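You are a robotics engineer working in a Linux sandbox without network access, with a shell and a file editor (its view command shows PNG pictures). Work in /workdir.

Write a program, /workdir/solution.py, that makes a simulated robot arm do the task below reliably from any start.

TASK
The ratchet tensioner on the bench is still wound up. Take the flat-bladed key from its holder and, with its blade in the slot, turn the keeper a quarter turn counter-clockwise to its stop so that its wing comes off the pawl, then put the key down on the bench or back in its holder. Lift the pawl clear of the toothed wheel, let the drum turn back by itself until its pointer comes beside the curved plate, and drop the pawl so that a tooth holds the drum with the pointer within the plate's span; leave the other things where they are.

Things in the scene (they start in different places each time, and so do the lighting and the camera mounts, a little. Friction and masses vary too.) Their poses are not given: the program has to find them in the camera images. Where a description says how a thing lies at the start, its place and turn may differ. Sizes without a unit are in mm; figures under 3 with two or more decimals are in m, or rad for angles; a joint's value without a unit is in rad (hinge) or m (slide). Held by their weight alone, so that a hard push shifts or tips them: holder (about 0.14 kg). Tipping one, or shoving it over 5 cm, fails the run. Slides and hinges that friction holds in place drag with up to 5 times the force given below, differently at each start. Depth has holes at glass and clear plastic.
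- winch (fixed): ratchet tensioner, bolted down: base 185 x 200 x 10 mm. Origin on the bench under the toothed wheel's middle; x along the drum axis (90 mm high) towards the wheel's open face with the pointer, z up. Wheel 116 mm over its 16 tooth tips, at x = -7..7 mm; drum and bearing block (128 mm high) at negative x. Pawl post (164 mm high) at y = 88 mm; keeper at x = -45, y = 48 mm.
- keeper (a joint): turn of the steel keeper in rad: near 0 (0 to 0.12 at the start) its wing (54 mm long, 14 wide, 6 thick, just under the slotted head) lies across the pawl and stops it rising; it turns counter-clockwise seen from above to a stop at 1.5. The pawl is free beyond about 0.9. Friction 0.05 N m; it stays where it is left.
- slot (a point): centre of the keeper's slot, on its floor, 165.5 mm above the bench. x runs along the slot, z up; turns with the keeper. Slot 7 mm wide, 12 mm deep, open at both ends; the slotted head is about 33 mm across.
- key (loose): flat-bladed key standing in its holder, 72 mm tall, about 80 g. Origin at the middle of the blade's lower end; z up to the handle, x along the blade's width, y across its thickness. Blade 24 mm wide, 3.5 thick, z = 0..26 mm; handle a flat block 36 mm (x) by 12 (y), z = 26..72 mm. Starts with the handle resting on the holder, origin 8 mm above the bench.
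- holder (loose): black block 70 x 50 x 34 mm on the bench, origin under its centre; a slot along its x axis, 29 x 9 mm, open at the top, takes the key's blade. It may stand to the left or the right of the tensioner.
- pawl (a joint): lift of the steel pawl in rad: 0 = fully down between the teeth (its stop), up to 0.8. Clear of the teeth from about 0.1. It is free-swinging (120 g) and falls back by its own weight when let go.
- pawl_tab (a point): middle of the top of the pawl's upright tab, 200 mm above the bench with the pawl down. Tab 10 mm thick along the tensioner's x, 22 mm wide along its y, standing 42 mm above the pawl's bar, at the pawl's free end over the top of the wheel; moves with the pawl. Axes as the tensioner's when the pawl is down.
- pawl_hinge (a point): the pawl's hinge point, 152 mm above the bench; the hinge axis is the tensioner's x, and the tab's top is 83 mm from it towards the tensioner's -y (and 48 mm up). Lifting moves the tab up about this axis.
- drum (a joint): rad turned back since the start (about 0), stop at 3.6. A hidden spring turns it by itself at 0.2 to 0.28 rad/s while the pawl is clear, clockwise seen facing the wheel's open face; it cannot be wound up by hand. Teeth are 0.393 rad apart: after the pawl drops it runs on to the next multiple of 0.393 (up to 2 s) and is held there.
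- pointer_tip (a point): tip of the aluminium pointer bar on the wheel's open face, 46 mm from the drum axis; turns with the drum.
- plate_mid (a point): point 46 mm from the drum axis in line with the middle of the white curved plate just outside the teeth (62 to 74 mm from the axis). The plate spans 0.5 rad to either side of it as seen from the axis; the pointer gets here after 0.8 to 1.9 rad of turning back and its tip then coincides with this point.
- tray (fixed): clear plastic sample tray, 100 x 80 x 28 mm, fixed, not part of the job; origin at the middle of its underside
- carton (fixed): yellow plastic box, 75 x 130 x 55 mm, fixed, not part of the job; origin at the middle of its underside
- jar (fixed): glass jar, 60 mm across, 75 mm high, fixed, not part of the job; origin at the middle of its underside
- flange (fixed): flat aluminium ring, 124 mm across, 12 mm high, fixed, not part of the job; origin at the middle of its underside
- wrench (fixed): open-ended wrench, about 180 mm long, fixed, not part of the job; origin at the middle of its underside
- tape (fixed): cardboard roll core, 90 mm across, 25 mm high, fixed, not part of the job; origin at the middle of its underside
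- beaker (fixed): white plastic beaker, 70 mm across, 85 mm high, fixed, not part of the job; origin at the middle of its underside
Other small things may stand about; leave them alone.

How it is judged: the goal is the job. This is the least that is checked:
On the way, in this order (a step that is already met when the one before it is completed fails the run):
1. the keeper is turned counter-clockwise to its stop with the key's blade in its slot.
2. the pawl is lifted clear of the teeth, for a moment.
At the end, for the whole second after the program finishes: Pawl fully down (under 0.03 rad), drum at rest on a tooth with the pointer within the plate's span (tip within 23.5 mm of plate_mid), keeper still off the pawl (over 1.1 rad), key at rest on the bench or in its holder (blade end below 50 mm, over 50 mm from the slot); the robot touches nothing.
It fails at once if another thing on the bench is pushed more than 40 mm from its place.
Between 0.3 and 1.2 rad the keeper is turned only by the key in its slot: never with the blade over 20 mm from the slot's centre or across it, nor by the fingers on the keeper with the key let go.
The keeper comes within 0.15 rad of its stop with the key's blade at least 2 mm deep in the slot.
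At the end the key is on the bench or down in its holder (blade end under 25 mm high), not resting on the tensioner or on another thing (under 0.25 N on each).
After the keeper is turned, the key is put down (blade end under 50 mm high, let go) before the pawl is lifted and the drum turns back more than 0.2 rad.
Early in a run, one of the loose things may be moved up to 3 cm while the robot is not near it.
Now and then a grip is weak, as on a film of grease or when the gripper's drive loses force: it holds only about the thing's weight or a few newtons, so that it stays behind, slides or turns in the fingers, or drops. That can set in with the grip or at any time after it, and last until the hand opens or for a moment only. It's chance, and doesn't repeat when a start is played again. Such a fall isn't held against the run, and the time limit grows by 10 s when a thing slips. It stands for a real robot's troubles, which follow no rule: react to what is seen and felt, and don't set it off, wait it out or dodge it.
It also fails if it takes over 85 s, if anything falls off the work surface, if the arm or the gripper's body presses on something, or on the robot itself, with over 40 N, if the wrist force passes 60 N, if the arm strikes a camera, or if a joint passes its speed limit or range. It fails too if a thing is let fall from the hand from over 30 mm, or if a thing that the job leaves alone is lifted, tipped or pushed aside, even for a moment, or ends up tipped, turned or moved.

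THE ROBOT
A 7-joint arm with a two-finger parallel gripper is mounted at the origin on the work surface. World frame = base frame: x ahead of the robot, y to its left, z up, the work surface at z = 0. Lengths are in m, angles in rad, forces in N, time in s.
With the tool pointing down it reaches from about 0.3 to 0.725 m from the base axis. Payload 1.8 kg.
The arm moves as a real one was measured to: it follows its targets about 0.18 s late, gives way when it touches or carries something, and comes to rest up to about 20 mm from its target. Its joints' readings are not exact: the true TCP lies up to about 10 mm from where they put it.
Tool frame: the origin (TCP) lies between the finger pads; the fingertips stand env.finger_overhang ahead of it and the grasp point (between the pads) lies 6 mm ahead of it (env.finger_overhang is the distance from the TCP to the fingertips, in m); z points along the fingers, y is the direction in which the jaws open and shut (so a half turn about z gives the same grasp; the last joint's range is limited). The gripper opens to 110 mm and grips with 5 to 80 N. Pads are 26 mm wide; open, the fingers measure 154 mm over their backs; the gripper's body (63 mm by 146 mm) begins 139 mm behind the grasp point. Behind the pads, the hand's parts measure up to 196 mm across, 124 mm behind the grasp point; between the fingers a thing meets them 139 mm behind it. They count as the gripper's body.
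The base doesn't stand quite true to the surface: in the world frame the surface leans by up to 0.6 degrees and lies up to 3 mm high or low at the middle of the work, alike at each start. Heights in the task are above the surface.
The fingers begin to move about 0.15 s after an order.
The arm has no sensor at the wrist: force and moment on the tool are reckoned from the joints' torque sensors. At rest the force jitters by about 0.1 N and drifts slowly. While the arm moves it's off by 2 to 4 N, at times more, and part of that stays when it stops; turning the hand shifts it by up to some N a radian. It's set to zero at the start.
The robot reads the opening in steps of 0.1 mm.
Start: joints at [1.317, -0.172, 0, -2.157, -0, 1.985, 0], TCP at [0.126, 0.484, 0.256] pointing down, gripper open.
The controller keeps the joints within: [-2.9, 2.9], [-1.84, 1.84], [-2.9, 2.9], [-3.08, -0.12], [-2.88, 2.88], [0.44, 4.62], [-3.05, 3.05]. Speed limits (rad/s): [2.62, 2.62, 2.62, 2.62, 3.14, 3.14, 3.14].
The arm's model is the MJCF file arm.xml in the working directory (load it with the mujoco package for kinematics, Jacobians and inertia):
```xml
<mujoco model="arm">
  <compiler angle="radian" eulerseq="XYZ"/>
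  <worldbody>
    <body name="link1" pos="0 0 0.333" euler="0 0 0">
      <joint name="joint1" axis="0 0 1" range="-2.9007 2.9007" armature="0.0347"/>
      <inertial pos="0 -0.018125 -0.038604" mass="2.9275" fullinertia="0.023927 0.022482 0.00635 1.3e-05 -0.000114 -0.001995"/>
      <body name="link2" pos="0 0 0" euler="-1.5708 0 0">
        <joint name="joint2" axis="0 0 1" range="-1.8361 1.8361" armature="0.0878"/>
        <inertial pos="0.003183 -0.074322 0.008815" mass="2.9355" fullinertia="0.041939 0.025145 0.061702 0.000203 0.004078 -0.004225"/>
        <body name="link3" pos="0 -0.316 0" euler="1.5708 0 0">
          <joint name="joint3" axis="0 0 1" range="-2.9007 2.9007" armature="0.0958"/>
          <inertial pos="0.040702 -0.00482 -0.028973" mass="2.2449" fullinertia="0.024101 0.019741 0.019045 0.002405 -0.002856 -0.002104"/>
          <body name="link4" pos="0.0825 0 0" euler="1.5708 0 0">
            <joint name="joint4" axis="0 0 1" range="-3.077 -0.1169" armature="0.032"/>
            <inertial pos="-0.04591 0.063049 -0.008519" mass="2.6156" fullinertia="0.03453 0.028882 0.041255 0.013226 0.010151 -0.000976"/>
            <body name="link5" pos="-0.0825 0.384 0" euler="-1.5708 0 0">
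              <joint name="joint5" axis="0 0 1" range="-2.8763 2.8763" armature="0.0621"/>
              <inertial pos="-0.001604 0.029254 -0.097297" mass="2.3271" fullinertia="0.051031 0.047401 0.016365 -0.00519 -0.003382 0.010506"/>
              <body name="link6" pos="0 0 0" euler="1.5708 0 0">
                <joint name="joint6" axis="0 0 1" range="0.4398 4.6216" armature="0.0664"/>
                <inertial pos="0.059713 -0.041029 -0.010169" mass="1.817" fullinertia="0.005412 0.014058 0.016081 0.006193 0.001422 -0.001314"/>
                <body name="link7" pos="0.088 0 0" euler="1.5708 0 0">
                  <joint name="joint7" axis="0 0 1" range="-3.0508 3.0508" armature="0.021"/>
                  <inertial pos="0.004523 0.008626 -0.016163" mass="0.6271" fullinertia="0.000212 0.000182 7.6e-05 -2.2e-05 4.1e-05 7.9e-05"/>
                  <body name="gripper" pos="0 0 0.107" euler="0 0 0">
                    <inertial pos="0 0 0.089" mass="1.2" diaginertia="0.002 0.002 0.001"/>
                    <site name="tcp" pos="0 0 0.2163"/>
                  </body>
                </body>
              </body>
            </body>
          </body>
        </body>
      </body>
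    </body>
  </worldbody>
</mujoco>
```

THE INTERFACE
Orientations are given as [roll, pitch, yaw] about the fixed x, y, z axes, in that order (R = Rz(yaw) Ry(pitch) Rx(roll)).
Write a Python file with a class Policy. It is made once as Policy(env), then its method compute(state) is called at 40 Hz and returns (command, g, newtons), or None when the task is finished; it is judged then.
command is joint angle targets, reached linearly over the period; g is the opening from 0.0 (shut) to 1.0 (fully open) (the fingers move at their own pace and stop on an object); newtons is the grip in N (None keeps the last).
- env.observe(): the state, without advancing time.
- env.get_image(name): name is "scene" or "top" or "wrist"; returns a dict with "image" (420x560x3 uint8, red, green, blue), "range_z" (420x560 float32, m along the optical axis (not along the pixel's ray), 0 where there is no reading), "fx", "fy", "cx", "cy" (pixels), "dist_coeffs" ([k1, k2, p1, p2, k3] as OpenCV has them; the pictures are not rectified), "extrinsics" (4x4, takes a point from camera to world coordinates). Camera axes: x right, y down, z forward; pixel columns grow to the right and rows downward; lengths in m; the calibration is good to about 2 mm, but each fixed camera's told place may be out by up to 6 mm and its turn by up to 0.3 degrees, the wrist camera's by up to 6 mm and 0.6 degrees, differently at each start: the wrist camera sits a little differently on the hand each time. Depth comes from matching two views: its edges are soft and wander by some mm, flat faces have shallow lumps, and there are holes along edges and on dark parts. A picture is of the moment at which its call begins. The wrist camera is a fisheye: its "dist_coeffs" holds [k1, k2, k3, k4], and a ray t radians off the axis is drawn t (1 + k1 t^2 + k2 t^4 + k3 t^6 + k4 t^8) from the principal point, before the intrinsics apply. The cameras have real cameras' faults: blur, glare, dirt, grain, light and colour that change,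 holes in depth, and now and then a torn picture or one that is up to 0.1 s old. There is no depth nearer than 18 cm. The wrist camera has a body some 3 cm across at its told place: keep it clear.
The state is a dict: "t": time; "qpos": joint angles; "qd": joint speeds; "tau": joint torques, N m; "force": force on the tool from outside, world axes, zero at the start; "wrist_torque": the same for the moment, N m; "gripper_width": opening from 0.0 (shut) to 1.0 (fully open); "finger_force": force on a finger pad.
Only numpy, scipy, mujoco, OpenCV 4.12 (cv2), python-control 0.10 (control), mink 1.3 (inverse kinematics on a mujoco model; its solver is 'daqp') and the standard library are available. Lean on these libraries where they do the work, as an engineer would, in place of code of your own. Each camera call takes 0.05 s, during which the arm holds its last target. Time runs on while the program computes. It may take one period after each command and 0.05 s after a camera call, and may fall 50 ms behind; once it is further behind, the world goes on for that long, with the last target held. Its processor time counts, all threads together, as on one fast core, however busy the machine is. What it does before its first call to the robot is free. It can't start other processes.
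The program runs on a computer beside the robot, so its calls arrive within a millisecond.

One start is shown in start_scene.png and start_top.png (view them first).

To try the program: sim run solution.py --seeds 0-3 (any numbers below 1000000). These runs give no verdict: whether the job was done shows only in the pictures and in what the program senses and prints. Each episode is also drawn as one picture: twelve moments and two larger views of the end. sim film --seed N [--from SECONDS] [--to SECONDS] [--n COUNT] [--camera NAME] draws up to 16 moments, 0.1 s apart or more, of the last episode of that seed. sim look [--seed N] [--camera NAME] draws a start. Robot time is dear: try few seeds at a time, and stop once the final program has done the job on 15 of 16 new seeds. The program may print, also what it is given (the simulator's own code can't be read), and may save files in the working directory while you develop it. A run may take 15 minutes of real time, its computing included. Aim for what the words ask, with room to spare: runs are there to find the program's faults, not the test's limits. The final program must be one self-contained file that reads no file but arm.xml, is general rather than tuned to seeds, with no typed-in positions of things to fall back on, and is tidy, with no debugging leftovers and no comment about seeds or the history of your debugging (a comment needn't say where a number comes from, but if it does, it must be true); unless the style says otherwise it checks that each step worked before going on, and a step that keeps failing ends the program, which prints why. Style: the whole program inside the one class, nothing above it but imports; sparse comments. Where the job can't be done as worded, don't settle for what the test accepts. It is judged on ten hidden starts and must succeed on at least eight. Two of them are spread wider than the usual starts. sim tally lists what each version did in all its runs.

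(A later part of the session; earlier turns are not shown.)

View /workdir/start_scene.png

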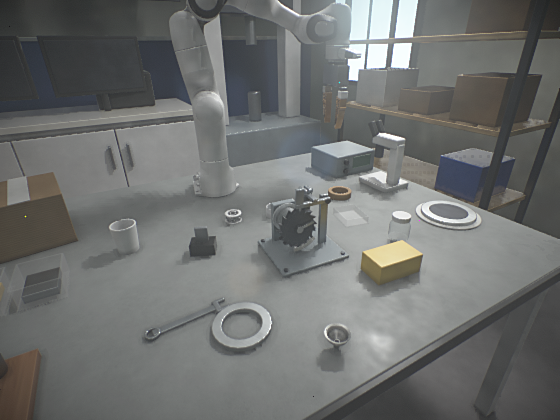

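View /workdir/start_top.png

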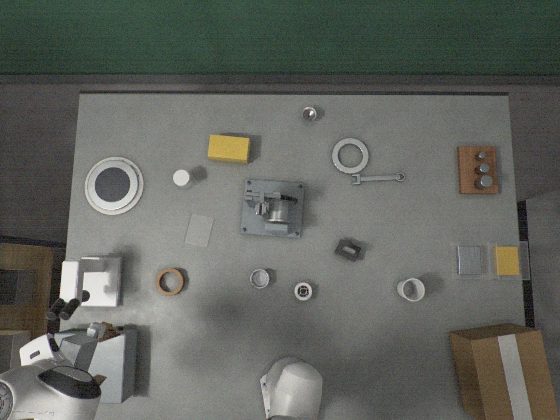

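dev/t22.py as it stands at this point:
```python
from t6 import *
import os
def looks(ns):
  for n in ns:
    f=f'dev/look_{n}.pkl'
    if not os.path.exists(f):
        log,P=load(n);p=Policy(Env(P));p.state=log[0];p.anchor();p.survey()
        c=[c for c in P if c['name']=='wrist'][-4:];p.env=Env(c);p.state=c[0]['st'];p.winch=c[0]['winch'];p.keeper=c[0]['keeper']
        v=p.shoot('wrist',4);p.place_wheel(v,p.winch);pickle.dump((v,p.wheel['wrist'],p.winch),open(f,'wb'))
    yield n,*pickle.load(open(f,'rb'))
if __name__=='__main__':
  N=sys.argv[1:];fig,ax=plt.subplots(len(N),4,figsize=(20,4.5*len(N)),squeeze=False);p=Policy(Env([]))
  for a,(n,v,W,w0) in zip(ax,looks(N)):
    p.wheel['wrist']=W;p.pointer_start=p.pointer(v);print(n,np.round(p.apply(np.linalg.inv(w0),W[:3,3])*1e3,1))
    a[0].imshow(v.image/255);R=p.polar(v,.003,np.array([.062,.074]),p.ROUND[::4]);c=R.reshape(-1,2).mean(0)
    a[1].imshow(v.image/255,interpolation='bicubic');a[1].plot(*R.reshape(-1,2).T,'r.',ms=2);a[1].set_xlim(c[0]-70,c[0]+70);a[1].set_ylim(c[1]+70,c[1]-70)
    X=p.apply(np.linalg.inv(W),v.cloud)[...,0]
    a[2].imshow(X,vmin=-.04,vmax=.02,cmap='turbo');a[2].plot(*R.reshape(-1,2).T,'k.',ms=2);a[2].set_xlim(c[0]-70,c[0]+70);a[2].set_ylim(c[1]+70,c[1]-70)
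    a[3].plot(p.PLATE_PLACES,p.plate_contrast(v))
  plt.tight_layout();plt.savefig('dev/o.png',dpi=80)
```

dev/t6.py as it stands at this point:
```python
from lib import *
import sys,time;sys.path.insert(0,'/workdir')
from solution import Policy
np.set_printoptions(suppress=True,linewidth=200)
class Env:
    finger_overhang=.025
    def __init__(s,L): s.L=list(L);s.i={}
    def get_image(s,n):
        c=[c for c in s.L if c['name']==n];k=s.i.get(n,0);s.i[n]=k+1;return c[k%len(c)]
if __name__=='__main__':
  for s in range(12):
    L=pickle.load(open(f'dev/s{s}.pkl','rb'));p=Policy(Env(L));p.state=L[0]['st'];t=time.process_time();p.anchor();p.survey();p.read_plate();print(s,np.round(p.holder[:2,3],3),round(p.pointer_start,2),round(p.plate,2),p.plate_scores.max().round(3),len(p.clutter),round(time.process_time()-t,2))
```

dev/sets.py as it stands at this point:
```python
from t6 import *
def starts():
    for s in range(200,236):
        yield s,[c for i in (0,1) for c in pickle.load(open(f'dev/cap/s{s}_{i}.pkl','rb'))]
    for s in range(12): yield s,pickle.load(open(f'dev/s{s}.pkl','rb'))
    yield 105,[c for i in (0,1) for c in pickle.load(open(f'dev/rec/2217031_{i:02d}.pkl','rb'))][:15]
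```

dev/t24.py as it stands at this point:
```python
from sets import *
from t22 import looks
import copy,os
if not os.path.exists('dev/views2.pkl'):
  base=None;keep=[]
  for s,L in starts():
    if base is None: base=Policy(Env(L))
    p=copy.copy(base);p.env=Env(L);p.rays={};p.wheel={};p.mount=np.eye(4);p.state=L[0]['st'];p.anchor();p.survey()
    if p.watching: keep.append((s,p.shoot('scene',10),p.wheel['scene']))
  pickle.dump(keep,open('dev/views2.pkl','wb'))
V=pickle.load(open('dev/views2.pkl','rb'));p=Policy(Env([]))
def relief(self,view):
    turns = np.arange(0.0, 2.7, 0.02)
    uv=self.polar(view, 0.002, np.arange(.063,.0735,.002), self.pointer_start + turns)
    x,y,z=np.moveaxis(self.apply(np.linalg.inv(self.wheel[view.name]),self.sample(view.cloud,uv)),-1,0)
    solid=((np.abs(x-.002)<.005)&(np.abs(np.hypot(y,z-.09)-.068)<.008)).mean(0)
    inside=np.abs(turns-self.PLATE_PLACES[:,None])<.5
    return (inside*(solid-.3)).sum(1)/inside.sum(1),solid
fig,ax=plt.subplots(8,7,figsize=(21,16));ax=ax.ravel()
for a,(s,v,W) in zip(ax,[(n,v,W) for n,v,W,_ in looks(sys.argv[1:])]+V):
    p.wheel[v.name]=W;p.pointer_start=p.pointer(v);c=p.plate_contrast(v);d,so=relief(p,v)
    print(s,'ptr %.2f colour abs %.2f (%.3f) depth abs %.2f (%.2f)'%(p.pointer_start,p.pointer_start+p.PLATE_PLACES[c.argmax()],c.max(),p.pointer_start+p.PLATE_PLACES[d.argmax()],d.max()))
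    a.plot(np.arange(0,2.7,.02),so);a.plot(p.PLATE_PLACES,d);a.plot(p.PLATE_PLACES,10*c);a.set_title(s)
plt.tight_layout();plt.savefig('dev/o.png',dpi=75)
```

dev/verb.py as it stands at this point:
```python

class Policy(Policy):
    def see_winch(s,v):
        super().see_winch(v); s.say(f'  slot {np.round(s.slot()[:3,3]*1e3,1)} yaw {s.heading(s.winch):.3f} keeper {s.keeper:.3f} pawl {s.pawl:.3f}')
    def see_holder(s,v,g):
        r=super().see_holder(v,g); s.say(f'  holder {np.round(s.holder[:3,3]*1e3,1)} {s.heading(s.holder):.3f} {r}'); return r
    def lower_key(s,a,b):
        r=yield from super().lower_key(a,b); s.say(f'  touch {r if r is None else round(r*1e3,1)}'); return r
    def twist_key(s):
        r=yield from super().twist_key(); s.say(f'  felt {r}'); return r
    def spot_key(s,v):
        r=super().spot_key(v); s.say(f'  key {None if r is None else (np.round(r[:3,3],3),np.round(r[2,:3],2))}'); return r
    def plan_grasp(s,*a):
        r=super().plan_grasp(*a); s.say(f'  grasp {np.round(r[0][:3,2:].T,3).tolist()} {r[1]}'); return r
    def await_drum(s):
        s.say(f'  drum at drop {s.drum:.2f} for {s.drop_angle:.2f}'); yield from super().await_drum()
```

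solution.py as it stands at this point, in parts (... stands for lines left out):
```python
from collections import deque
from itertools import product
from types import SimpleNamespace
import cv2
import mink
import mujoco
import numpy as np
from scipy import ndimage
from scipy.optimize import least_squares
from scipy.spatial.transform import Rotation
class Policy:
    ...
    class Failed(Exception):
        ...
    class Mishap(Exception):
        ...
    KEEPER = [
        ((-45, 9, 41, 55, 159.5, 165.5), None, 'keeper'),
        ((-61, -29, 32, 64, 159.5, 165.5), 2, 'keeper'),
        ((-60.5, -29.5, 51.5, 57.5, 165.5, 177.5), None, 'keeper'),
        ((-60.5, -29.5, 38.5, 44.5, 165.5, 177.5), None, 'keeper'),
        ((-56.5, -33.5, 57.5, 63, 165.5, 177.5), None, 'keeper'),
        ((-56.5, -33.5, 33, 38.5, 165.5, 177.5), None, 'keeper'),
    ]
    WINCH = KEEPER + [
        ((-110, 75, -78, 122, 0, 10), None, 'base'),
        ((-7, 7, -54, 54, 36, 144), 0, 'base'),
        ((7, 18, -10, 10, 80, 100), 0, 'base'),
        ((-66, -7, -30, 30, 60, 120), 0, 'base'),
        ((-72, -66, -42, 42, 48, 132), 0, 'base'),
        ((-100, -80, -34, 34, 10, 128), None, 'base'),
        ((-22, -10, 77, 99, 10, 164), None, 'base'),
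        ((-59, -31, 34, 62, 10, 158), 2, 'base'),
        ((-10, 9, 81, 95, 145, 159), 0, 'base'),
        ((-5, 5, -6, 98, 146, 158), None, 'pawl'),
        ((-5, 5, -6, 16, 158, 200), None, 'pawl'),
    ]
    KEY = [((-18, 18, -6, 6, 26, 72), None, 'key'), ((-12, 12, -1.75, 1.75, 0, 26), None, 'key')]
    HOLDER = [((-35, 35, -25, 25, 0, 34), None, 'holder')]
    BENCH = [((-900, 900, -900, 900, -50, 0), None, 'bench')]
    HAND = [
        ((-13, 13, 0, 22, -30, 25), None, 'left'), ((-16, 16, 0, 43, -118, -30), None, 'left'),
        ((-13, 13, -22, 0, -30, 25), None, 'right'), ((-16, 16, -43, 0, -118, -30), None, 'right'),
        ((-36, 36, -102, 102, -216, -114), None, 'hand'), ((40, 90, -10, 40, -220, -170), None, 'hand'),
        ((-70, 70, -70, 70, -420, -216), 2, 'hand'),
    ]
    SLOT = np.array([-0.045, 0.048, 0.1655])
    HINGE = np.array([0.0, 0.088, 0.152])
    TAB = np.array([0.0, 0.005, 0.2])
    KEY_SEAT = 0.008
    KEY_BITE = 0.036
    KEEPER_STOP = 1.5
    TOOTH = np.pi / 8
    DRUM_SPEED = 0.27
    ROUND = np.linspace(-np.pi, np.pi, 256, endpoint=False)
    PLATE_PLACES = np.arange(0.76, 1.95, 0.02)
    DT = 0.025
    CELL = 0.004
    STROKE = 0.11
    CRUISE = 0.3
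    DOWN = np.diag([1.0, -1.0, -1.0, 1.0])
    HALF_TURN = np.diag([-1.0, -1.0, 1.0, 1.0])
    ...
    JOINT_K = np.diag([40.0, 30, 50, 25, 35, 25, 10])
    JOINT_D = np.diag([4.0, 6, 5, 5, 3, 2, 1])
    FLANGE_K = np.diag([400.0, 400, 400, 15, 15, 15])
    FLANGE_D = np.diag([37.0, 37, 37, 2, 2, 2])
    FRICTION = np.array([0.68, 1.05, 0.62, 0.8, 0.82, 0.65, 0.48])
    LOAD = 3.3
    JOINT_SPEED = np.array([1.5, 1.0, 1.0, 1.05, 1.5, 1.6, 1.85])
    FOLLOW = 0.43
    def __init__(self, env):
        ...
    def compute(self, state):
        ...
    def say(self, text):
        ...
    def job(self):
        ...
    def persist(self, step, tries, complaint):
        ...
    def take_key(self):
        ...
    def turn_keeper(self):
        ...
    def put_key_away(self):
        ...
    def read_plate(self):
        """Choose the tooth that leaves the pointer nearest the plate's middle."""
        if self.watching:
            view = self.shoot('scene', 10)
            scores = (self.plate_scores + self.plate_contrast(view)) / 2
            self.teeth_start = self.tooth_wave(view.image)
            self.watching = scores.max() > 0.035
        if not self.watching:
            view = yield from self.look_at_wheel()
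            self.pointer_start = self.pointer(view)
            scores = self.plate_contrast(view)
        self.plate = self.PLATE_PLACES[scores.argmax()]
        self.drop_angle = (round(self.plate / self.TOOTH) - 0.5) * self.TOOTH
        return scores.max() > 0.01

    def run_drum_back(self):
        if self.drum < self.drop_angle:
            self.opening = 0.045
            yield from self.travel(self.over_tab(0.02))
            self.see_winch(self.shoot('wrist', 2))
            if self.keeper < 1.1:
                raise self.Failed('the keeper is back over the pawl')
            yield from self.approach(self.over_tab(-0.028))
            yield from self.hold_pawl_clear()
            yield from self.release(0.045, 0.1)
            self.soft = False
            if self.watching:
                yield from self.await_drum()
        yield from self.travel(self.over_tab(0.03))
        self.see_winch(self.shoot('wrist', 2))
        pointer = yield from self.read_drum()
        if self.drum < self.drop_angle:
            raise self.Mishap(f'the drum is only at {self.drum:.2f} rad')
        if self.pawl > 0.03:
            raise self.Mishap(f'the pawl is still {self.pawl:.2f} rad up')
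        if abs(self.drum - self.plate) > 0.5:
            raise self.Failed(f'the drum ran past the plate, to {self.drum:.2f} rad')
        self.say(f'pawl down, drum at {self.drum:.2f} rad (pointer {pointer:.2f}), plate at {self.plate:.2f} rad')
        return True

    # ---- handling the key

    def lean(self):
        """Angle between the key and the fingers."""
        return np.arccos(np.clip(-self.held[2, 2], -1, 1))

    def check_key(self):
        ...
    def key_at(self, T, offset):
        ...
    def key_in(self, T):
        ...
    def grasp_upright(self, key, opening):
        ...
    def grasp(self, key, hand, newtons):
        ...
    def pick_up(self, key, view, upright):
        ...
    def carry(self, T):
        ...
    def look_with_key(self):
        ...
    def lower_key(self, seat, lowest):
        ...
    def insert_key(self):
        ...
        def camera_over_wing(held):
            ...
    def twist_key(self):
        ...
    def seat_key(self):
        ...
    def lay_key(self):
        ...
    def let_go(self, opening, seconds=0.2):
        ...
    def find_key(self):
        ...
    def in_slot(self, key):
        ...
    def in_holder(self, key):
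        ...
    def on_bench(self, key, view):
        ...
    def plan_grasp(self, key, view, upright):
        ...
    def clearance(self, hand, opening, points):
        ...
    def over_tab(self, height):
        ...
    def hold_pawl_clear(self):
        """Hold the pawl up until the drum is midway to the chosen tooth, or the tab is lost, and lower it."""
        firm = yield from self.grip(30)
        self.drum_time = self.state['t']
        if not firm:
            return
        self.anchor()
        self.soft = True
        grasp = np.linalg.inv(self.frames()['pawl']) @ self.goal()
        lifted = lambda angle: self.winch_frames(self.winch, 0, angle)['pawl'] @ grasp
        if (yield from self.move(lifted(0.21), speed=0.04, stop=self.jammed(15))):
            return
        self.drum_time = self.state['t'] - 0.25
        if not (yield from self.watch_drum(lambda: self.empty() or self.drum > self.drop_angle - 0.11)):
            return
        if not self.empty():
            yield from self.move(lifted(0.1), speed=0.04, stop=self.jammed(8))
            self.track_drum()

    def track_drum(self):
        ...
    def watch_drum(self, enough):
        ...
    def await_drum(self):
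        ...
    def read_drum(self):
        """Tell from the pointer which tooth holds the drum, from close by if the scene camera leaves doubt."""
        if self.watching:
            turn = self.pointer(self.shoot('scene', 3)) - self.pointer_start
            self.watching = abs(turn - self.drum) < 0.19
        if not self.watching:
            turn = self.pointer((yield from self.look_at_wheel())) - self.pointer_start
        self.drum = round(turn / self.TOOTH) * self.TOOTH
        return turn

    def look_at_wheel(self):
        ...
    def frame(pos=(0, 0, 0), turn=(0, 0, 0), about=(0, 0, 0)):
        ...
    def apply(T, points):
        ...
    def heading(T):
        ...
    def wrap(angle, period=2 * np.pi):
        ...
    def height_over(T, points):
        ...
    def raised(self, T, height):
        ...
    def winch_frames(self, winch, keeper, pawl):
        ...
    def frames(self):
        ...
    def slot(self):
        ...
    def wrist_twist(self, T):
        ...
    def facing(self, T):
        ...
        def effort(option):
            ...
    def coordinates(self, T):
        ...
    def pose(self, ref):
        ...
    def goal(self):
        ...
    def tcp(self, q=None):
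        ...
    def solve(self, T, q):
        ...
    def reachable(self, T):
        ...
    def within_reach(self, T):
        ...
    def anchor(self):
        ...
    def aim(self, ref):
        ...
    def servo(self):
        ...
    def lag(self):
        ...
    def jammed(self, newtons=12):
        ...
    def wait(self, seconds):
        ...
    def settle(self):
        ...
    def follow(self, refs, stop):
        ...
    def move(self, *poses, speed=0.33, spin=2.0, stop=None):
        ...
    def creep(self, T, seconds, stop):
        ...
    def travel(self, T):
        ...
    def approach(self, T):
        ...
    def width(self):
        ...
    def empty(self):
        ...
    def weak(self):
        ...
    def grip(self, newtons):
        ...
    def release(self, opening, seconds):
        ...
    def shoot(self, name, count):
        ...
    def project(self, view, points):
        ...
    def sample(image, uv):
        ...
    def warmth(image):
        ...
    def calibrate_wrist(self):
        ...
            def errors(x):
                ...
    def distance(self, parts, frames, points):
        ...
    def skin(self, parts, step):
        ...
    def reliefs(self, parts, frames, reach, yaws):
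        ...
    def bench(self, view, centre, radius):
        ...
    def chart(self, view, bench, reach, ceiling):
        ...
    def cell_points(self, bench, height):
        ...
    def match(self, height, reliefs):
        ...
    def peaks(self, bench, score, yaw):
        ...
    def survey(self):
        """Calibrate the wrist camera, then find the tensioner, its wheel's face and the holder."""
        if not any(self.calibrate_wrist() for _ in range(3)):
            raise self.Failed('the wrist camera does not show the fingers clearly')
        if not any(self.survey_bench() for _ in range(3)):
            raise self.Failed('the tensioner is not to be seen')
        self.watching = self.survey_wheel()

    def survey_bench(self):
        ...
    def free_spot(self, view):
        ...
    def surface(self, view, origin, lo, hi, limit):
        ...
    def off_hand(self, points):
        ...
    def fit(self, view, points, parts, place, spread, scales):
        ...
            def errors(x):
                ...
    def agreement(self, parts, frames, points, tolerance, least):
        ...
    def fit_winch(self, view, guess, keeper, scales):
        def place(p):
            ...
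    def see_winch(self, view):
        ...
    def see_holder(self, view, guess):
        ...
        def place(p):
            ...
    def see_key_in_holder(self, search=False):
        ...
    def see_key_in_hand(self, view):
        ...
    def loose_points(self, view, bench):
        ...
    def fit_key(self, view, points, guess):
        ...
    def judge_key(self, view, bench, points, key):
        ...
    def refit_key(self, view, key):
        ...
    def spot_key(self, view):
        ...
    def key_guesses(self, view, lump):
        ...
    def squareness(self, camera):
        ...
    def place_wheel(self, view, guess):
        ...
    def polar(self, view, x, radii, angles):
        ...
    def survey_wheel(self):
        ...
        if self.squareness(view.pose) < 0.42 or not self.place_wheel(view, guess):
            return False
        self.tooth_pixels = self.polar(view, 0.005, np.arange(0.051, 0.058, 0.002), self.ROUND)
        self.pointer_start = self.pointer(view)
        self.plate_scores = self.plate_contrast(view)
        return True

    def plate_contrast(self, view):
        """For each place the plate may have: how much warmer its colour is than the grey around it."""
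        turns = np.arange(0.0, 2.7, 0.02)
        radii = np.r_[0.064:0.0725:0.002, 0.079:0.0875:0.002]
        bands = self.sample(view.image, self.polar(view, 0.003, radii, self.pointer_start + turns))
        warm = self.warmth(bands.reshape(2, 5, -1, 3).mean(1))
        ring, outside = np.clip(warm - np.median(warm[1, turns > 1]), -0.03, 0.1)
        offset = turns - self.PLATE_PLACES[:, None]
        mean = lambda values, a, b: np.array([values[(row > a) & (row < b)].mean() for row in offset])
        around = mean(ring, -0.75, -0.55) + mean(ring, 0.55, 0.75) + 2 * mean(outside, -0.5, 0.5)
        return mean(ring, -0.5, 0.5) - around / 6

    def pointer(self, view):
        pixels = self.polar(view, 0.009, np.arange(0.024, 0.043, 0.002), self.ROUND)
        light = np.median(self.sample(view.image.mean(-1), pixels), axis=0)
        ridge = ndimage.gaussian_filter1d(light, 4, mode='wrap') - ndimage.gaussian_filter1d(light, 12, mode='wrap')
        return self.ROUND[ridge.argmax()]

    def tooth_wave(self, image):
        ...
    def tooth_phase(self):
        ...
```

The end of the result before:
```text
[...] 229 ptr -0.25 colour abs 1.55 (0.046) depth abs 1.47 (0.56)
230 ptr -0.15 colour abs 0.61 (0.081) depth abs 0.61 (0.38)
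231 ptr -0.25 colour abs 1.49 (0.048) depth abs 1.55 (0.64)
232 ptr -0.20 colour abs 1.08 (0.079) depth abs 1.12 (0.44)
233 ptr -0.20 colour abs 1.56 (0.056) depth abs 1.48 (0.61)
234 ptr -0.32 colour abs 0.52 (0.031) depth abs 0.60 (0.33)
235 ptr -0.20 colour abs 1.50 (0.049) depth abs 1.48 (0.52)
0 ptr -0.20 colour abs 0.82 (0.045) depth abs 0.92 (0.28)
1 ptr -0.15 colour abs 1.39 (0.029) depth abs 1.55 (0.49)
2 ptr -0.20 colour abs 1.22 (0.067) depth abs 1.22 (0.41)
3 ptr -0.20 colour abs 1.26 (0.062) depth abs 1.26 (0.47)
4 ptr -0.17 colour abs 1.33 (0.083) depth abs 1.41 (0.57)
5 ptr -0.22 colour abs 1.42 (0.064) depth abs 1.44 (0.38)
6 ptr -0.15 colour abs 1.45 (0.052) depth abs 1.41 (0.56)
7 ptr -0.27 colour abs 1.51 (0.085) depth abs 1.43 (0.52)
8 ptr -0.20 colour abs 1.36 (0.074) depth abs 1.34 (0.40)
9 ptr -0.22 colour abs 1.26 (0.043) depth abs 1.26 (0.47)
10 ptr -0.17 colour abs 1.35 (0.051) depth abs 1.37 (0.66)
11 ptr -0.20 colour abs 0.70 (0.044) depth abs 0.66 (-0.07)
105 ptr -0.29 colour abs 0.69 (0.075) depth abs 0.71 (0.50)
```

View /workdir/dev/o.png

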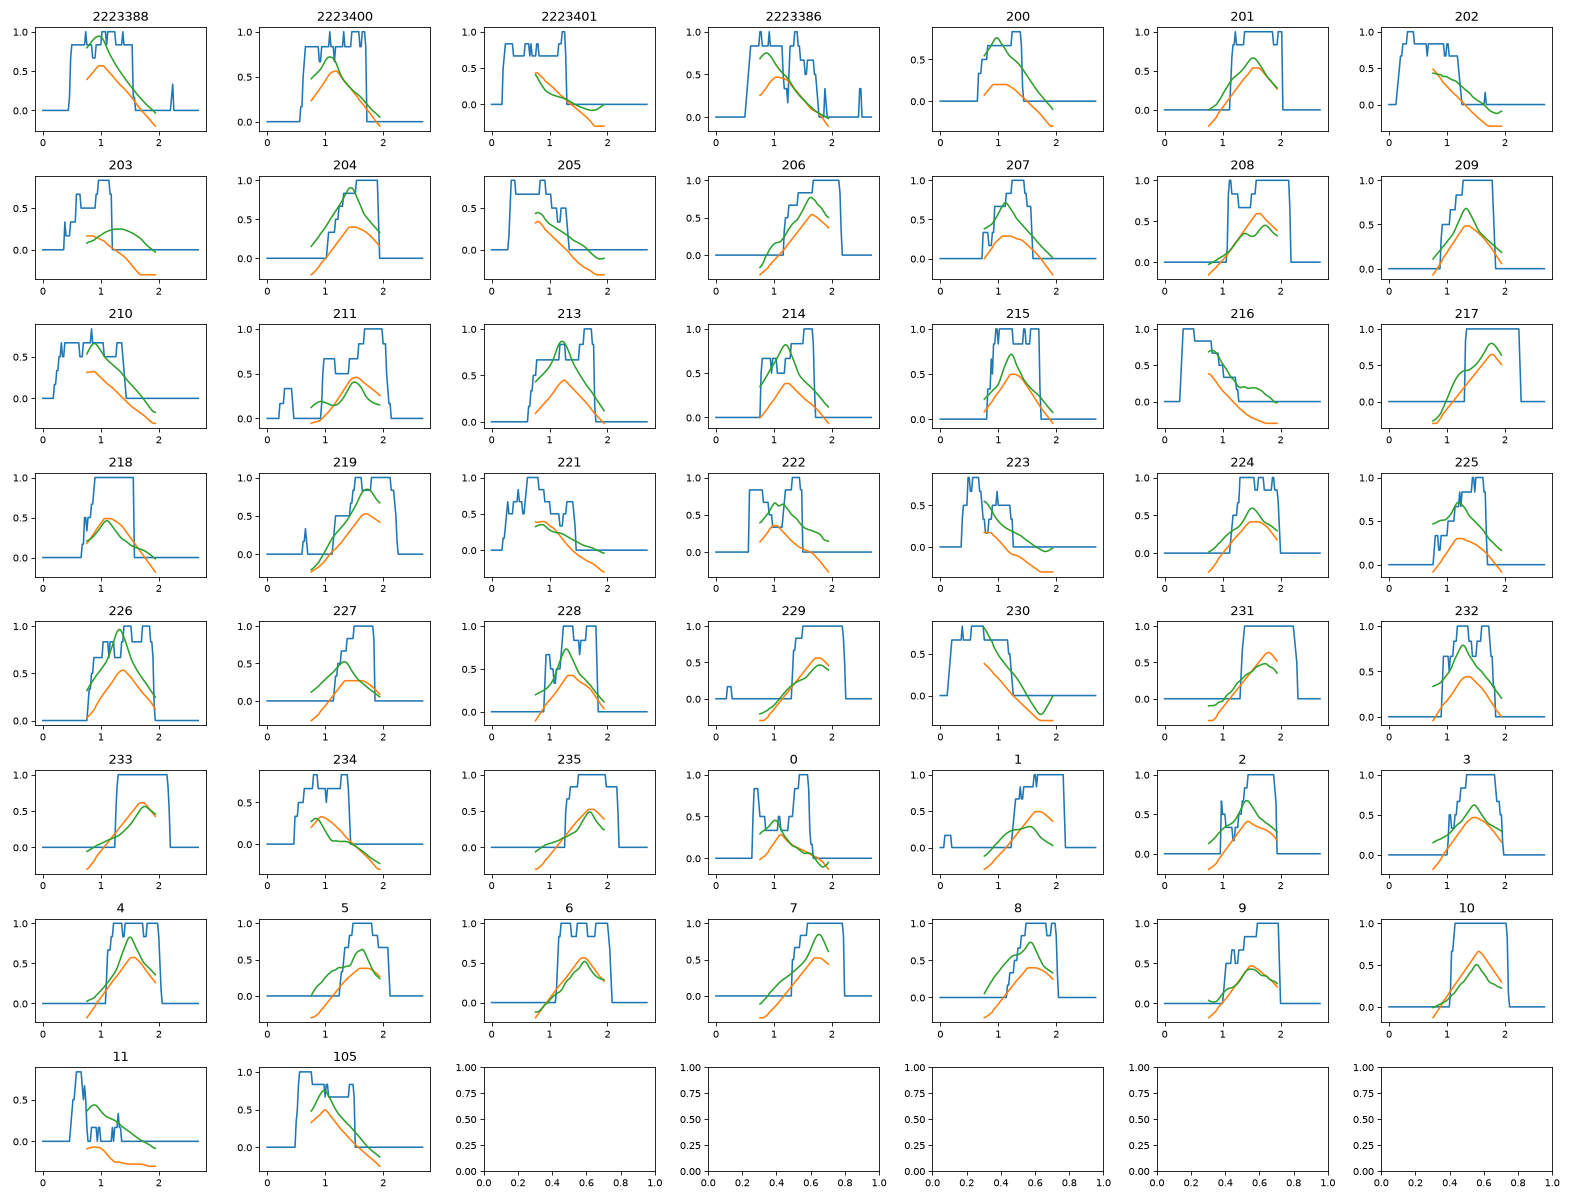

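```bash
cd /workdir && cp solution.py dev/sol_v3.py && python - <<'E'
s=open('solution.py').read()
def r(a,b):
    global s
    assert s.count(a)==1,a
    s=s.replace(a,b)
a=s.index("    def plate_contrast(self, view):");b=s.index("    def pointer(self, view):")
s=s[:a]+'''    def plate_match(self, view):
        """For each turn at which the plate may lie: how well depth fills that arc and no other (at most 1)."""
        pixels = self.polar(view, 0.002, np.arange(0.063, 0.074, 0.002), np.arange(-0.4, 2.6, 0.01))
        x, y, z = self.apply(np.linalg.inv(self.wheel[view.name]), self.sample(view.cloud, pixels).reshape(-1, 3)).T
        solid = (np.abs(x - 0.001) < 0.007) & (np.abs(np.hypot(y, z - 0.09) - 0.068) < 0.008)
        counts, edges = np.histogram(np.arctan2(0.09 - z, y)[solid] - self.pointer_start, np.arange(0.1, 2.6, 0.04))
        inside = np.clip((0.52 - np.abs(edges[:-1] + 0.02 - self.PLATE_PLACES[:, None])) / 0.04, 0, 1)
        return (1.5 * inside - 0.5) @ np.minimum(counts / 10, 1) / 25

'''+s[b:]
s=s.replace('plate_contrast','plate_match')
r("self.polar(view, 0.009, np.arange(0.024","self.polar(view, 0.01, np.arange(0.024")
r("self.watching = scores.max() > 0.035","self.watching = scores.max() > 0.5")
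r("return scores.max() > 0.01","return scores.max() > 0.3")
open('solution.py','w').write(s)
E
cat > dev/t25.py <<'E'
from t22 import *
import importlib.util as u
sp=u.spec_from_file_location('v3','dev/sol_v3.py');m=u.module_from_spec(sp);sp.loader.exec_module(m)
V=pickle.load(open('dev/views2.pkl','rb'));p=Policy(Env([]));D=[]
for s,v,W in [(n,v,W) for n,v,W,_ in looks(sys.argv[1:])]+V:
    p.wheel[v.name]=W;p.pointer_start=p.pointer(v);c=m.Policy.plate_contrast(p,v);d=p.plate_match(v)
    a,b=p.pointer_start+p.PLATE_PLACES[[c.argmax(),d.argmax()]]
    print(s,'ptr %.2f colour abs %.2f depth abs %.2f (%.2f)'%(p.pointer_start,a,b,d.max()),'*'*int(abs(a-b)/.05))
E
python dev/t25.py 2223388 2223400 2223401 2223386
```

```text
2223388 ptr -0.32 colour abs 0.68 depth abs 0.72 (0.94) 
2223400 ptr -0.25 colour abs 0.85 depth abs 0.91 (0.94) *
2223401 ptr -0.22 colour abs 0.54 depth abs 0.58 (0.94) 
2223386 ptr -0.29 colour abs 0.65 depth abs 0.99 (0.95) ******
200 ptr -0.20 colour abs 0.80 depth abs 0.82 (0.83) 
201 ptr -0.22 colour abs 1.34 depth abs 1.34 (0.90) 
202 ptr -0.20 colour abs 0.56 depth abs 0.56 (0.90) 
203 ptr -0.17 colour abs 1.17 depth abs 0.65 (0.88) **********
204 ptr -0.27 colour abs 1.21 depth abs 1.17 (0.88) 
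205 ptr -0.25 colour abs 0.57 depth abs 0.59 (1.00) 
206 ptr -0.34 colour abs 1.32 depth abs 1.34 (0.98) 
207 ptr -0.29 colour abs 0.87 depth abs 0.87 (0.88) 
208 ptr -0.15 colour abs 1.61 depth abs 1.45 (0.88) ***
209 ptr -0.25 colour abs 1.09 depth abs 1.11 (0.93) 
210 ptr -0.29 colour abs 0.65 depth abs 0.51 (0.92) **
211 ptr -0.34 colour abs 1.22 depth abs 1.20 (0.77) 
213 ptr -0.25 colour abs 0.99 depth abs 0.91 (0.94) *
214 ptr -0.27 colour abs 0.95 depth abs 0.97 (0.96) 
215 ptr -0.25 colour abs 0.97 depth abs 0.99 (0.92) 
216 ptr -0.27 colour abs 0.57 depth abs 0.55 (0.96) 
217 ptr -0.17 colour abs 1.63 depth abs 1.59 (0.99) 
218 ptr -0.20 colour abs 0.92 depth abs 0.96 (0.90) 
219 ptr -0.29 colour abs 1.47 depth abs 1.43 (0.91) 
221 ptr -0.29 colour abs 0.61 depth abs 0.47 (0.87) **
222 ptr -0.27 colour abs 0.79 depth abs 0.79 (0.92) 
223 ptr -0.25 colour abs 0.53 depth abs 0.57 (0.89) 
224 ptr -0.20 colour abs 1.32 depth abs 1.32 (0.88) 
225 ptr -0.29 colour abs 0.93 depth abs 0.99 (0.94) *
226 ptr -0.34 colour abs 1.04 depth abs 1.02 (0.94) 
227 ptr -0.27 colour abs 1.09 depth abs 1.09 (0.82) 
228 ptr -0.25 colour abs 1.07 depth abs 1.15 (0.92) *
229 ptr -0.29 colour abs 1.55 depth abs 1.43 (0.69) **
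230 ptr -0.17 colour abs 0.59 depth abs 0.59 (0.96) 
231 ptr -0.27 colour abs 1.49 depth abs 1.49 (0.96) 
232 ptr -0.22 colour abs 1.08 depth abs 1.18 (0.91) **
233 ptr -0.22 colour abs 1.56 depth abs 1.46 (0.93) **
234 ptr -0.34 colour abs 0.52 depth abs 0.66 (0.97) **
235 ptr -0.22 colour abs 1.50 depth abs 1.50 (0.92) 
0 ptr -0.22 colour abs 0.82 depth abs 0.94 (0.99) **
1 ptr -0.20 colour abs 1.40 depth abs 1.44 (0.78) 
2 ptr -0.22 colour abs 1.22 depth abs 1.22 (0.96) 
3 ptr -0.22 colour abs 1.28 depth abs 1.26 (0.94) 
4 ptr -0.17 colour abs 1.33 depth abs 1.39 (0.94) *
5 ptr -0.25 colour abs 1.41 depth abs 1.35 (0.88) *
6 ptr -0.17 colour abs 1.47 depth abs 1.43 (0.96) 
7 ptr -0.29 colour abs 1.51 depth abs 1.43 (0.92) *
8 ptr -0.20 colour abs 1.36 depth abs 1.32 (0.90) 
9 ptr -0.25 colour abs 1.25 depth abs 1.27 (0.96) 
10 ptr -0.20 colour abs 1.34 depth abs 1.40 (1.00) *
11 ptr -0.22 colour abs 0.68 depth abs 0.72 (0.80) 
105 ptr -0.32 colour abs 0.68 depth abs 0.72 (0.99)
```

```bash
cd /workdir && cat > dev/t26.py <<'E'
from t6 import *
fig,ax=plt.subplots(2,4,figsize=(20,10));ax=ax.ravel()
for a,n in zip(ax,(2198446,2198513,2198612,2202561,2210620,2213782,2209632,2217031)):
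    log,P=load(n);p=Policy(Env(P));p.state=log[0];p.anchor();p.survey();S=[c for c in P if c['name']=='scene']
    p.teeth_start=p.tooth_wave(np.mean([c['image'] for c in S[:10]],0));S=S[20:]
    if not S: continue
    t=np.array([c['st']['t'] for c in S]);ph=np.unwrap([np.angle(np.vdot(p.tooth_wave(c['image']),p.teeth_start)) for c in S])/16
    t0=t[0];m=(ph<ph[-1]-.08)&(t-t0<8)
    a.plot(t-t0,ph,'.');T=np.array([l['t'] for l in log]);k=(T>t0-1)&(T<t[-1]);a.plot(T[k]-t0,np.array([l['gripper_width'] for l in log])[k]);z=np.array([l['pos'][2] for l in log])[k];a.plot(T[k]-t0,(z-z[0])/.083);a.grid()
    c=np.polyfit(t[m]-t0,ph[m],1);print(n,'speed %.3f start %.2f'%(c[0],-c[1]/c[0]))
plt.tight_layout();plt.savefig('dev/o.png',dpi=75)
E
python dev/t26.py
```

View /workdir/dev/o.png

```text
2198446 speed 0.257 start -0.36
2198513 speed 0.255 start -0.34
2198612 speed 0.257 start -0.38
2202561 speed 0.247 start -0.38
2210620 speed 0.267 start -0.12
2213782 speed 0.251 start -0.23
2209632 speed 0.136 start -1.64
2217031 speed 0.056 start -3.55
```

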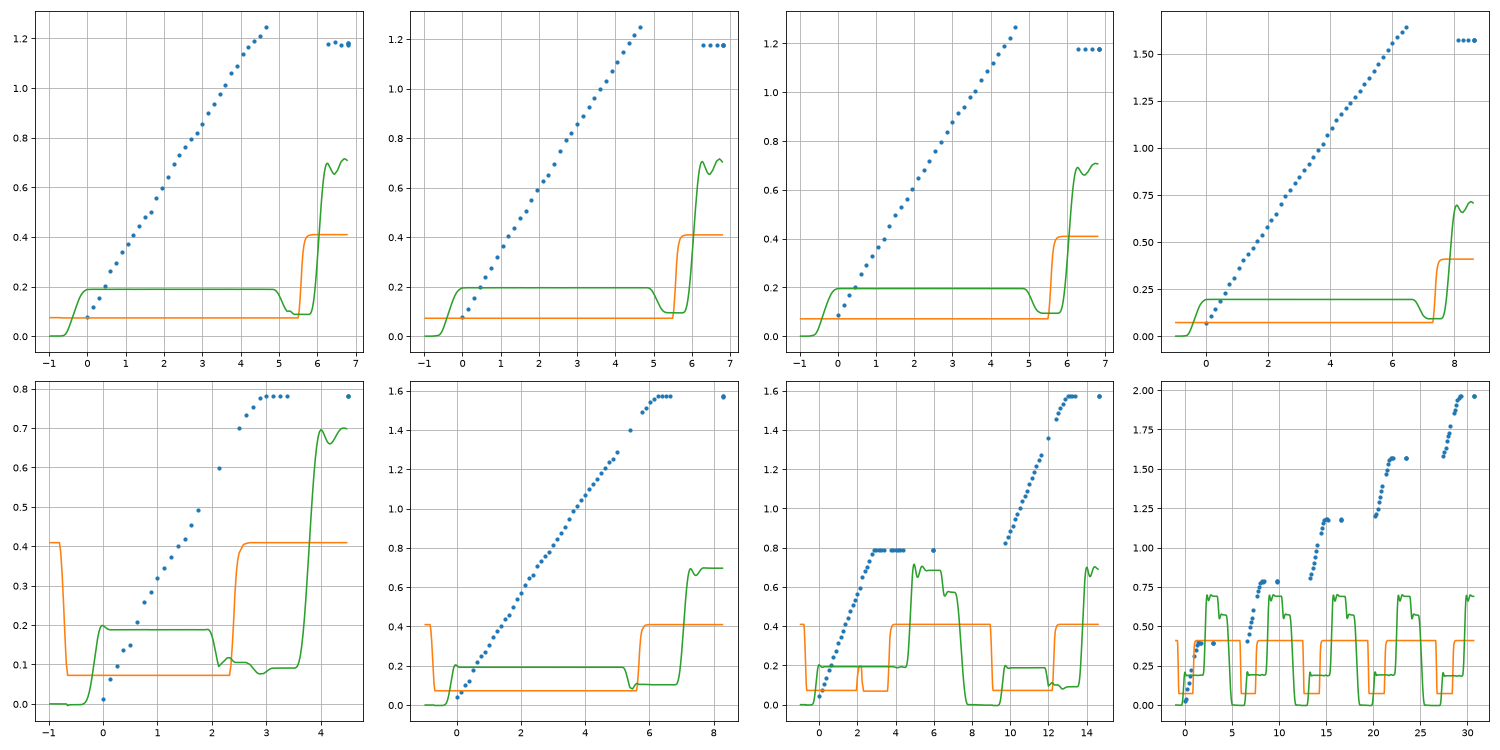

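```bash
cd /workdir && python - <<'E'
s=open('solution.py').read()
def r(a,b):
    global s
    assert s.count(a)==1,a
    s=s.replace(a,b)
r("self.watching = scores.max() > 0.5","self.watching = scores.max() > 0.6")
r("""        self.drop_angle = (round(self.plate / self.TOOTH) - 0.5) * self.TOOTH
        return scores.max() > 0.3""","""        self.drop_angle = (round(self.plate / self.TOOTH) - 0.9) * self.TOOTH
        return scores.max() > 0.4""")
r("self.drum > self.drop_angle - 0.11","self.drum > self.drop_angle")
r('"""Hold the pawl up until the drum is midway to the chosen tooth, or the tab is lost, and lower it."""',
  '"""Hold the pawl up until the next tooth to come is the chosen one, or the tab is lost, and lower it."""')
a=s.index("    def run_drum_back(self):");b=s.index("    # ---- handling the key")
s=s[:a]+'''    def run_drum_back(self):
        short = lambda: self.drum < self.plate - 0.26
        if short():
            self.opening = 0.045
            yield from self.travel(self.over_tab(0.02))
            self.see_winch(self.shoot('wrist', 2))
            if self.keeper < 1.1:
                raise self.Failed('the keeper is back over the pawl')
            yield from self.approach(self.over_tab(-0.028))
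            yield from self.hold_pawl_clear()
            yield from self.release(0.045, 0.1)
            self.soft = False
            yield from self.await_drum() if self.watching else self.wait(1.0)
        yield from self.persist(self.read_drum, 3, 'the pawl and the pointer are not to be seen')
        if short():
            raise self.Mishap(f'the drum is only at {self.drum:.2f} rad')
        if self.pawl > 0.03:
            raise self.Mishap(f'the pawl is still {self.pawl:.2f} rad up')
        if abs(self.drum - self.plate) > 0.5:
            raise self.Failed(f'the drum ran past the plate, to {self.drum:.2f} rad')
        self.say(f'pawl down, drum at {self.drum:.2f} rad, plate at {self.plate:.2f} rad')
        return True

'''+s[b:]
r('''        """Tell from the pointer which tooth holds the drum, from close by if the scene camera leaves doubt."""
''','''        """Look at the pawl, then tell the tooth from the pointer, from close by if the scene camera leaves doubt."""
        yield from self.travel(self.over_tab(0.03))
        self.see_winch(self.shoot('wrist', 2))
''')
r("""        self.drum = round(turn / self.TOOTH) * self.TOOTH
        return turn
""","""        self.drum = round(turn / self.TOOTH) * self.TOOTH
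        self.say(f'pointer at {turn:.2f} rad in the {"scene" if self.watching else "wrist"} camera')
        return True
""")
r('"""Calibrate the wrist camera, then find the tensioner, its wheel\'s face and the holder."""','"""Calibrate the wrist camera, then find the tensioner, the holder and the wheel\'s face."""')
open('solution.py','w').write(s)
E
sed -i 's/drum at drop {s.drum:.2f} for {s.drop_angle:.2f}/drum at drop {s.drum:.2f} for {s.drop_angle+.9*s.TOOTH:.2f}/' dev/verb.py
cat > dev/t27.py <<'E'
from sets import *
import copy
base=None;tiles=[]
for s,L in starts():
    if base is None: base=Policy(Env(L))
    p=copy.copy(base);p.env=Env(L);p.rays={};p.wheel={};p.mount=np.eye(4);p.state=L[0]['st'];p.anchor();p.survey_bench()
    v=p.shoot('top',2);im=v.image.astype(np.uint8)[...,::-1].copy()
    for k,g in enumerate(p.holder_guesses): cv2.circle(im,tuple(p.project(v,g[None,:3,3])[0].astype(int)),20,[(0,0,255),(0,255,0),(255,0,0)][k],2-(k>0))
    cv2.circle(im,tuple(p.project(v,p.winch[None,:3,3])[0].astype(int)),4,(255,0,255),-1)
    im=im[90:340,110:450].copy();cv2.putText(im,str(s),(3,16),0,.6,(0,255,255),2);tiles.append(im)
cv2.imwrite('dev/o.png',np.vstack([np.hstack(tiles[i:i+6]) for i in range(0,36,6)]))
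E
python dev/t27.py
```

View /workdir/dev/o.png

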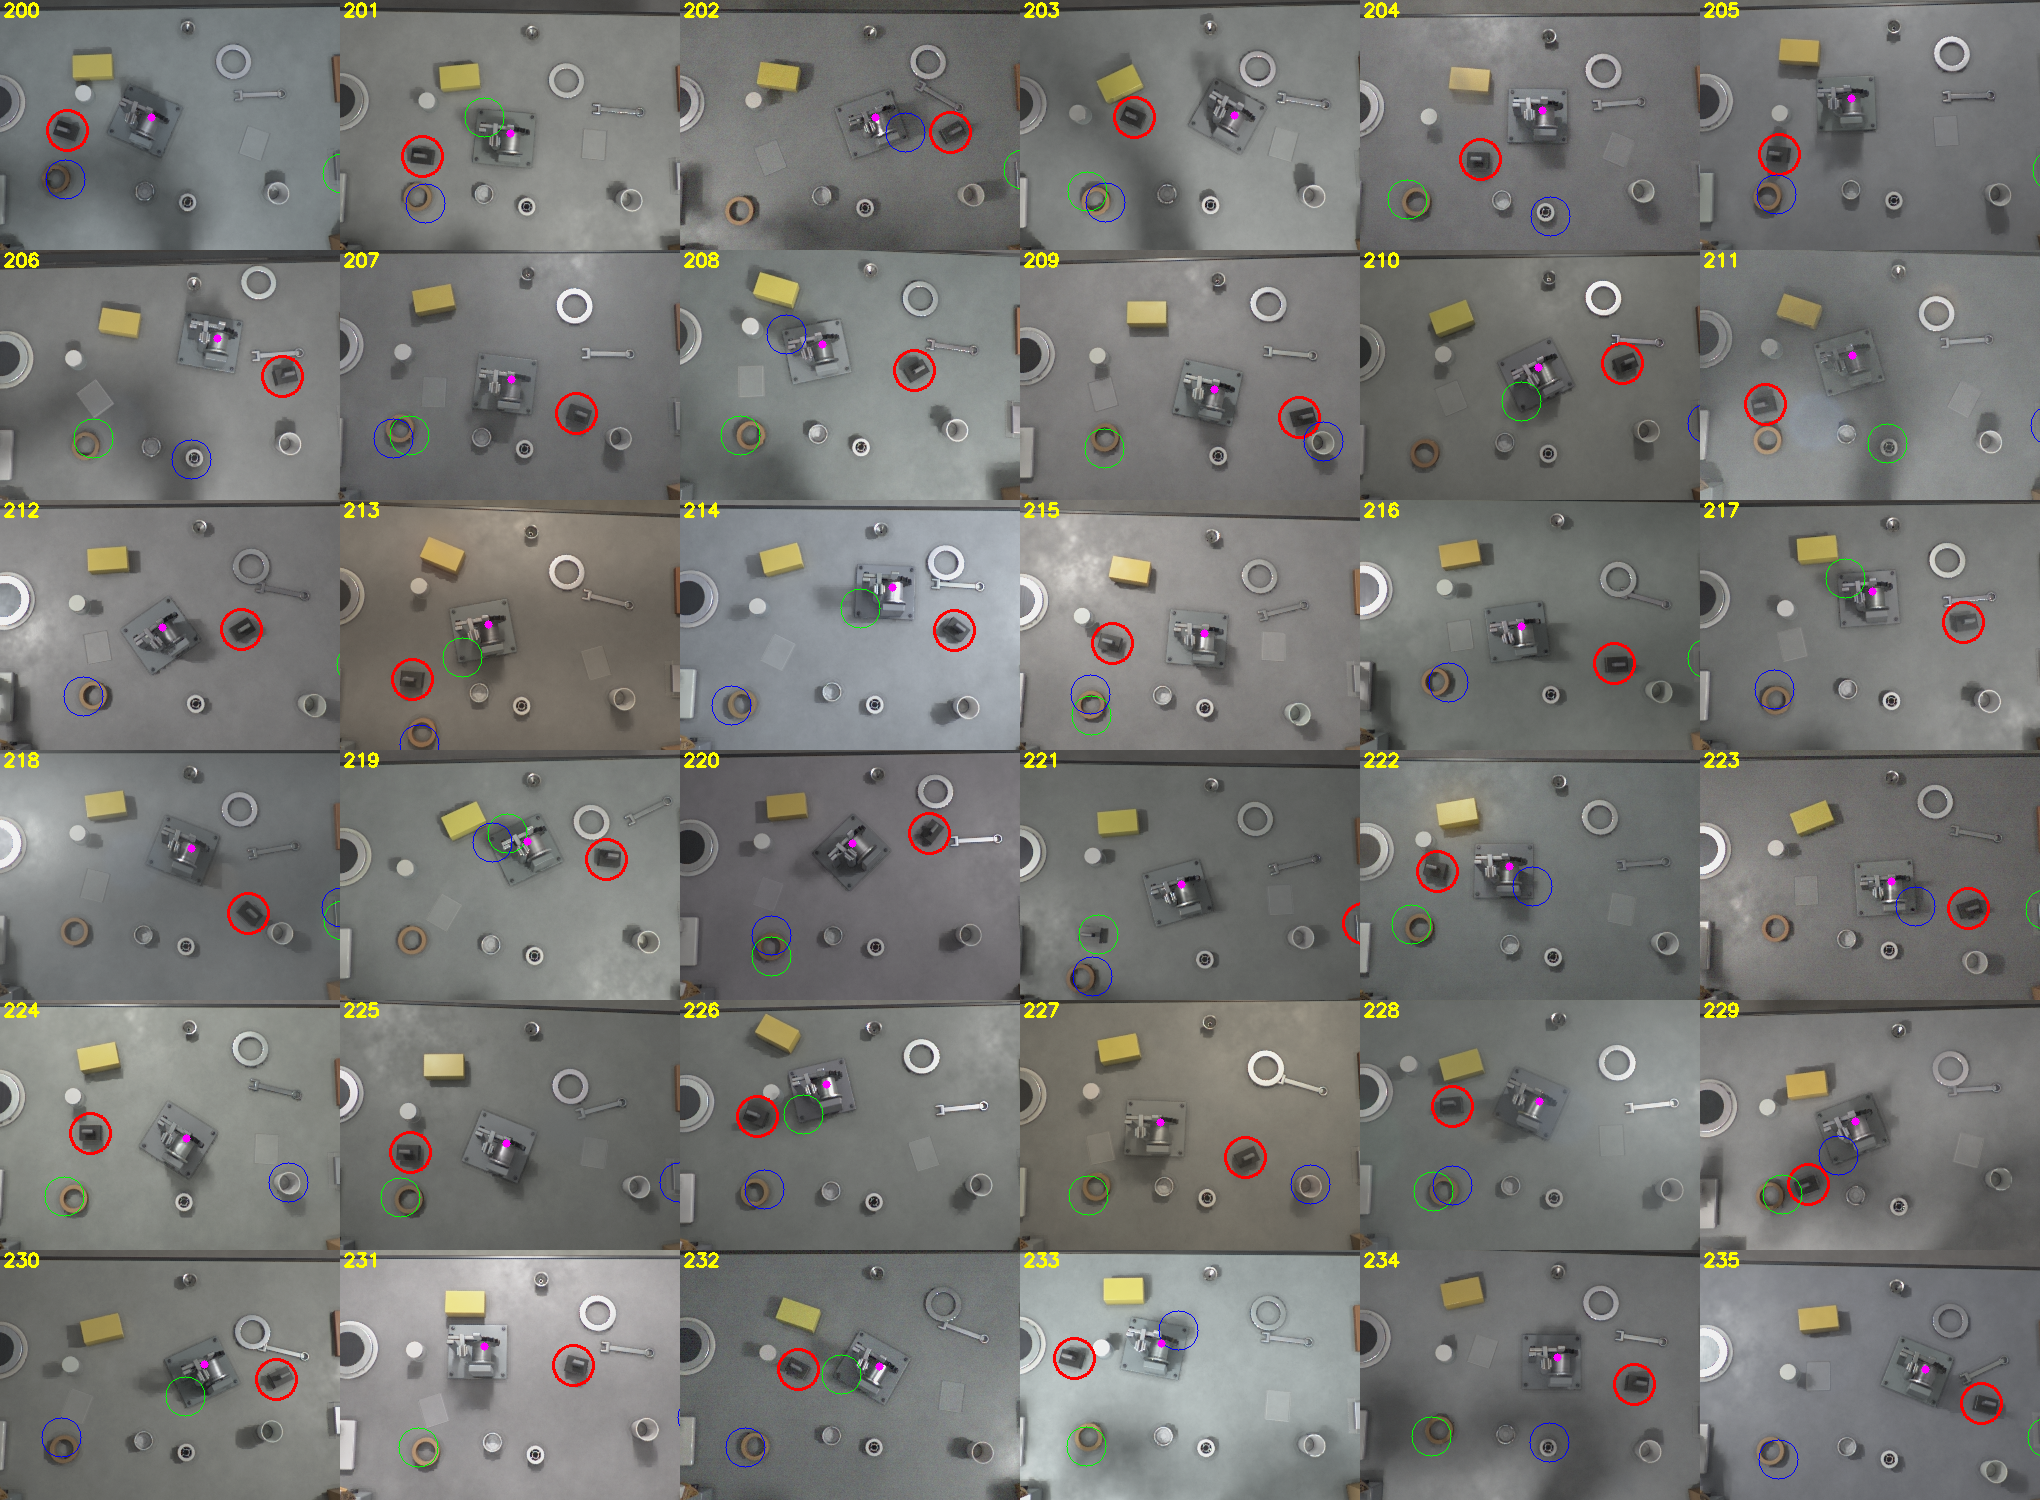

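```bash
cd /workdir && cat > dev/t28.py <<'E'
from sets import *
from scipy import ndimage
import copy
base=None;R={}
for s,L in starts():
    if base is None: base=Policy(Env(L))
    p=copy.copy(base);p.env=Env(L);p.rays={};p.wheel={};p.mount=np.eye(4);p.state=L[0]['st'];p.anchor();p.survey_bench()
    true=p.holder_guesses[1 if s==221 else 0][:3,3]
    top=p.shoot('top',2);bench=p.bench(top,np.array([.5,0]),.4);height,light=p.chart(top,bench,.62,.215);cells=p.cell_points(bench,height)
    radius=np.hypot(cells[...,0],cells[...,1]);dark=cv2.blur(np.nan_to_num(1-light/np.nanmedian(light)),(11,11));score,yaw=p.match(height,p.holder_reliefs)
    near=np.hypot(*(cells[...,:2]-true[:2]).transpose(2,0,1))<.06;fw=np.hypot(*(cells[...,:2]-p.winch[:2,3]).transpose(2,0,1))
    low=ndimage.maximum_filter(ndimage.median_filter(np.nan_to_num(height),3),25)<.11
    ok=(abs(radius-.52)<.25)
    for name,S in dict(old=score*np.clip(dark+.1,0,1)*ok,a=score*np.clip(dark+.1,0,1)*ok*low*(fw>.14),b=score*np.clip(dark+.3,0,1)*ok*low*(fw>.14),c=score*np.clip(dark+.3,0,1)*ok*low*(fw>.14)*np.clip(1-(fw-.4)/.3,0,1),d=score*np.clip(dark+.6,0,1)*ok*low*(fw>.14)*np.clip(1-(fw-.4)/.3,0,1),e=score**2*np.clip(dark+.3,0,1)*ok*low*(fw>.14)*np.clip(1-(fw-.4)/.3,0,1)).items():
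        R.setdefault(name,[]).append((round(float(S[~near].max()/S[near].max()),2),s))
for k,v in R.items(): print(k,sorted(v)[::-1][:6])
E
python dev/t28.py
```

```text
old [(1.06, 221), (0.55, 230), (0.51, 212), (0.46, 214), (0.45, 218), (0.45, 217)]
a [(1.06, 221), (0.51, 212), (0.49, 230), (0.45, 218), (0.42, 10), (0.41, 217)]
b [(1.05, 221), (0.58, 212), (0.55, 5), (0.54, 218), (0.5, 205), (0.49, 200)]
c [(0.63, 221), (0.45, 230), (0.42, 211), (0.4, 208), (0.4, 200), (0.4, 10)]
d [(0.57, 221), (0.51, 230), (0.49, 224), (0.49, 10), (0.47, 229), (0.47, 209)]
e [(0.33, 221), (0.29, 10), (0.28, 230), (0.27, 224), (0.27, 1), (0.24, 235)]
```

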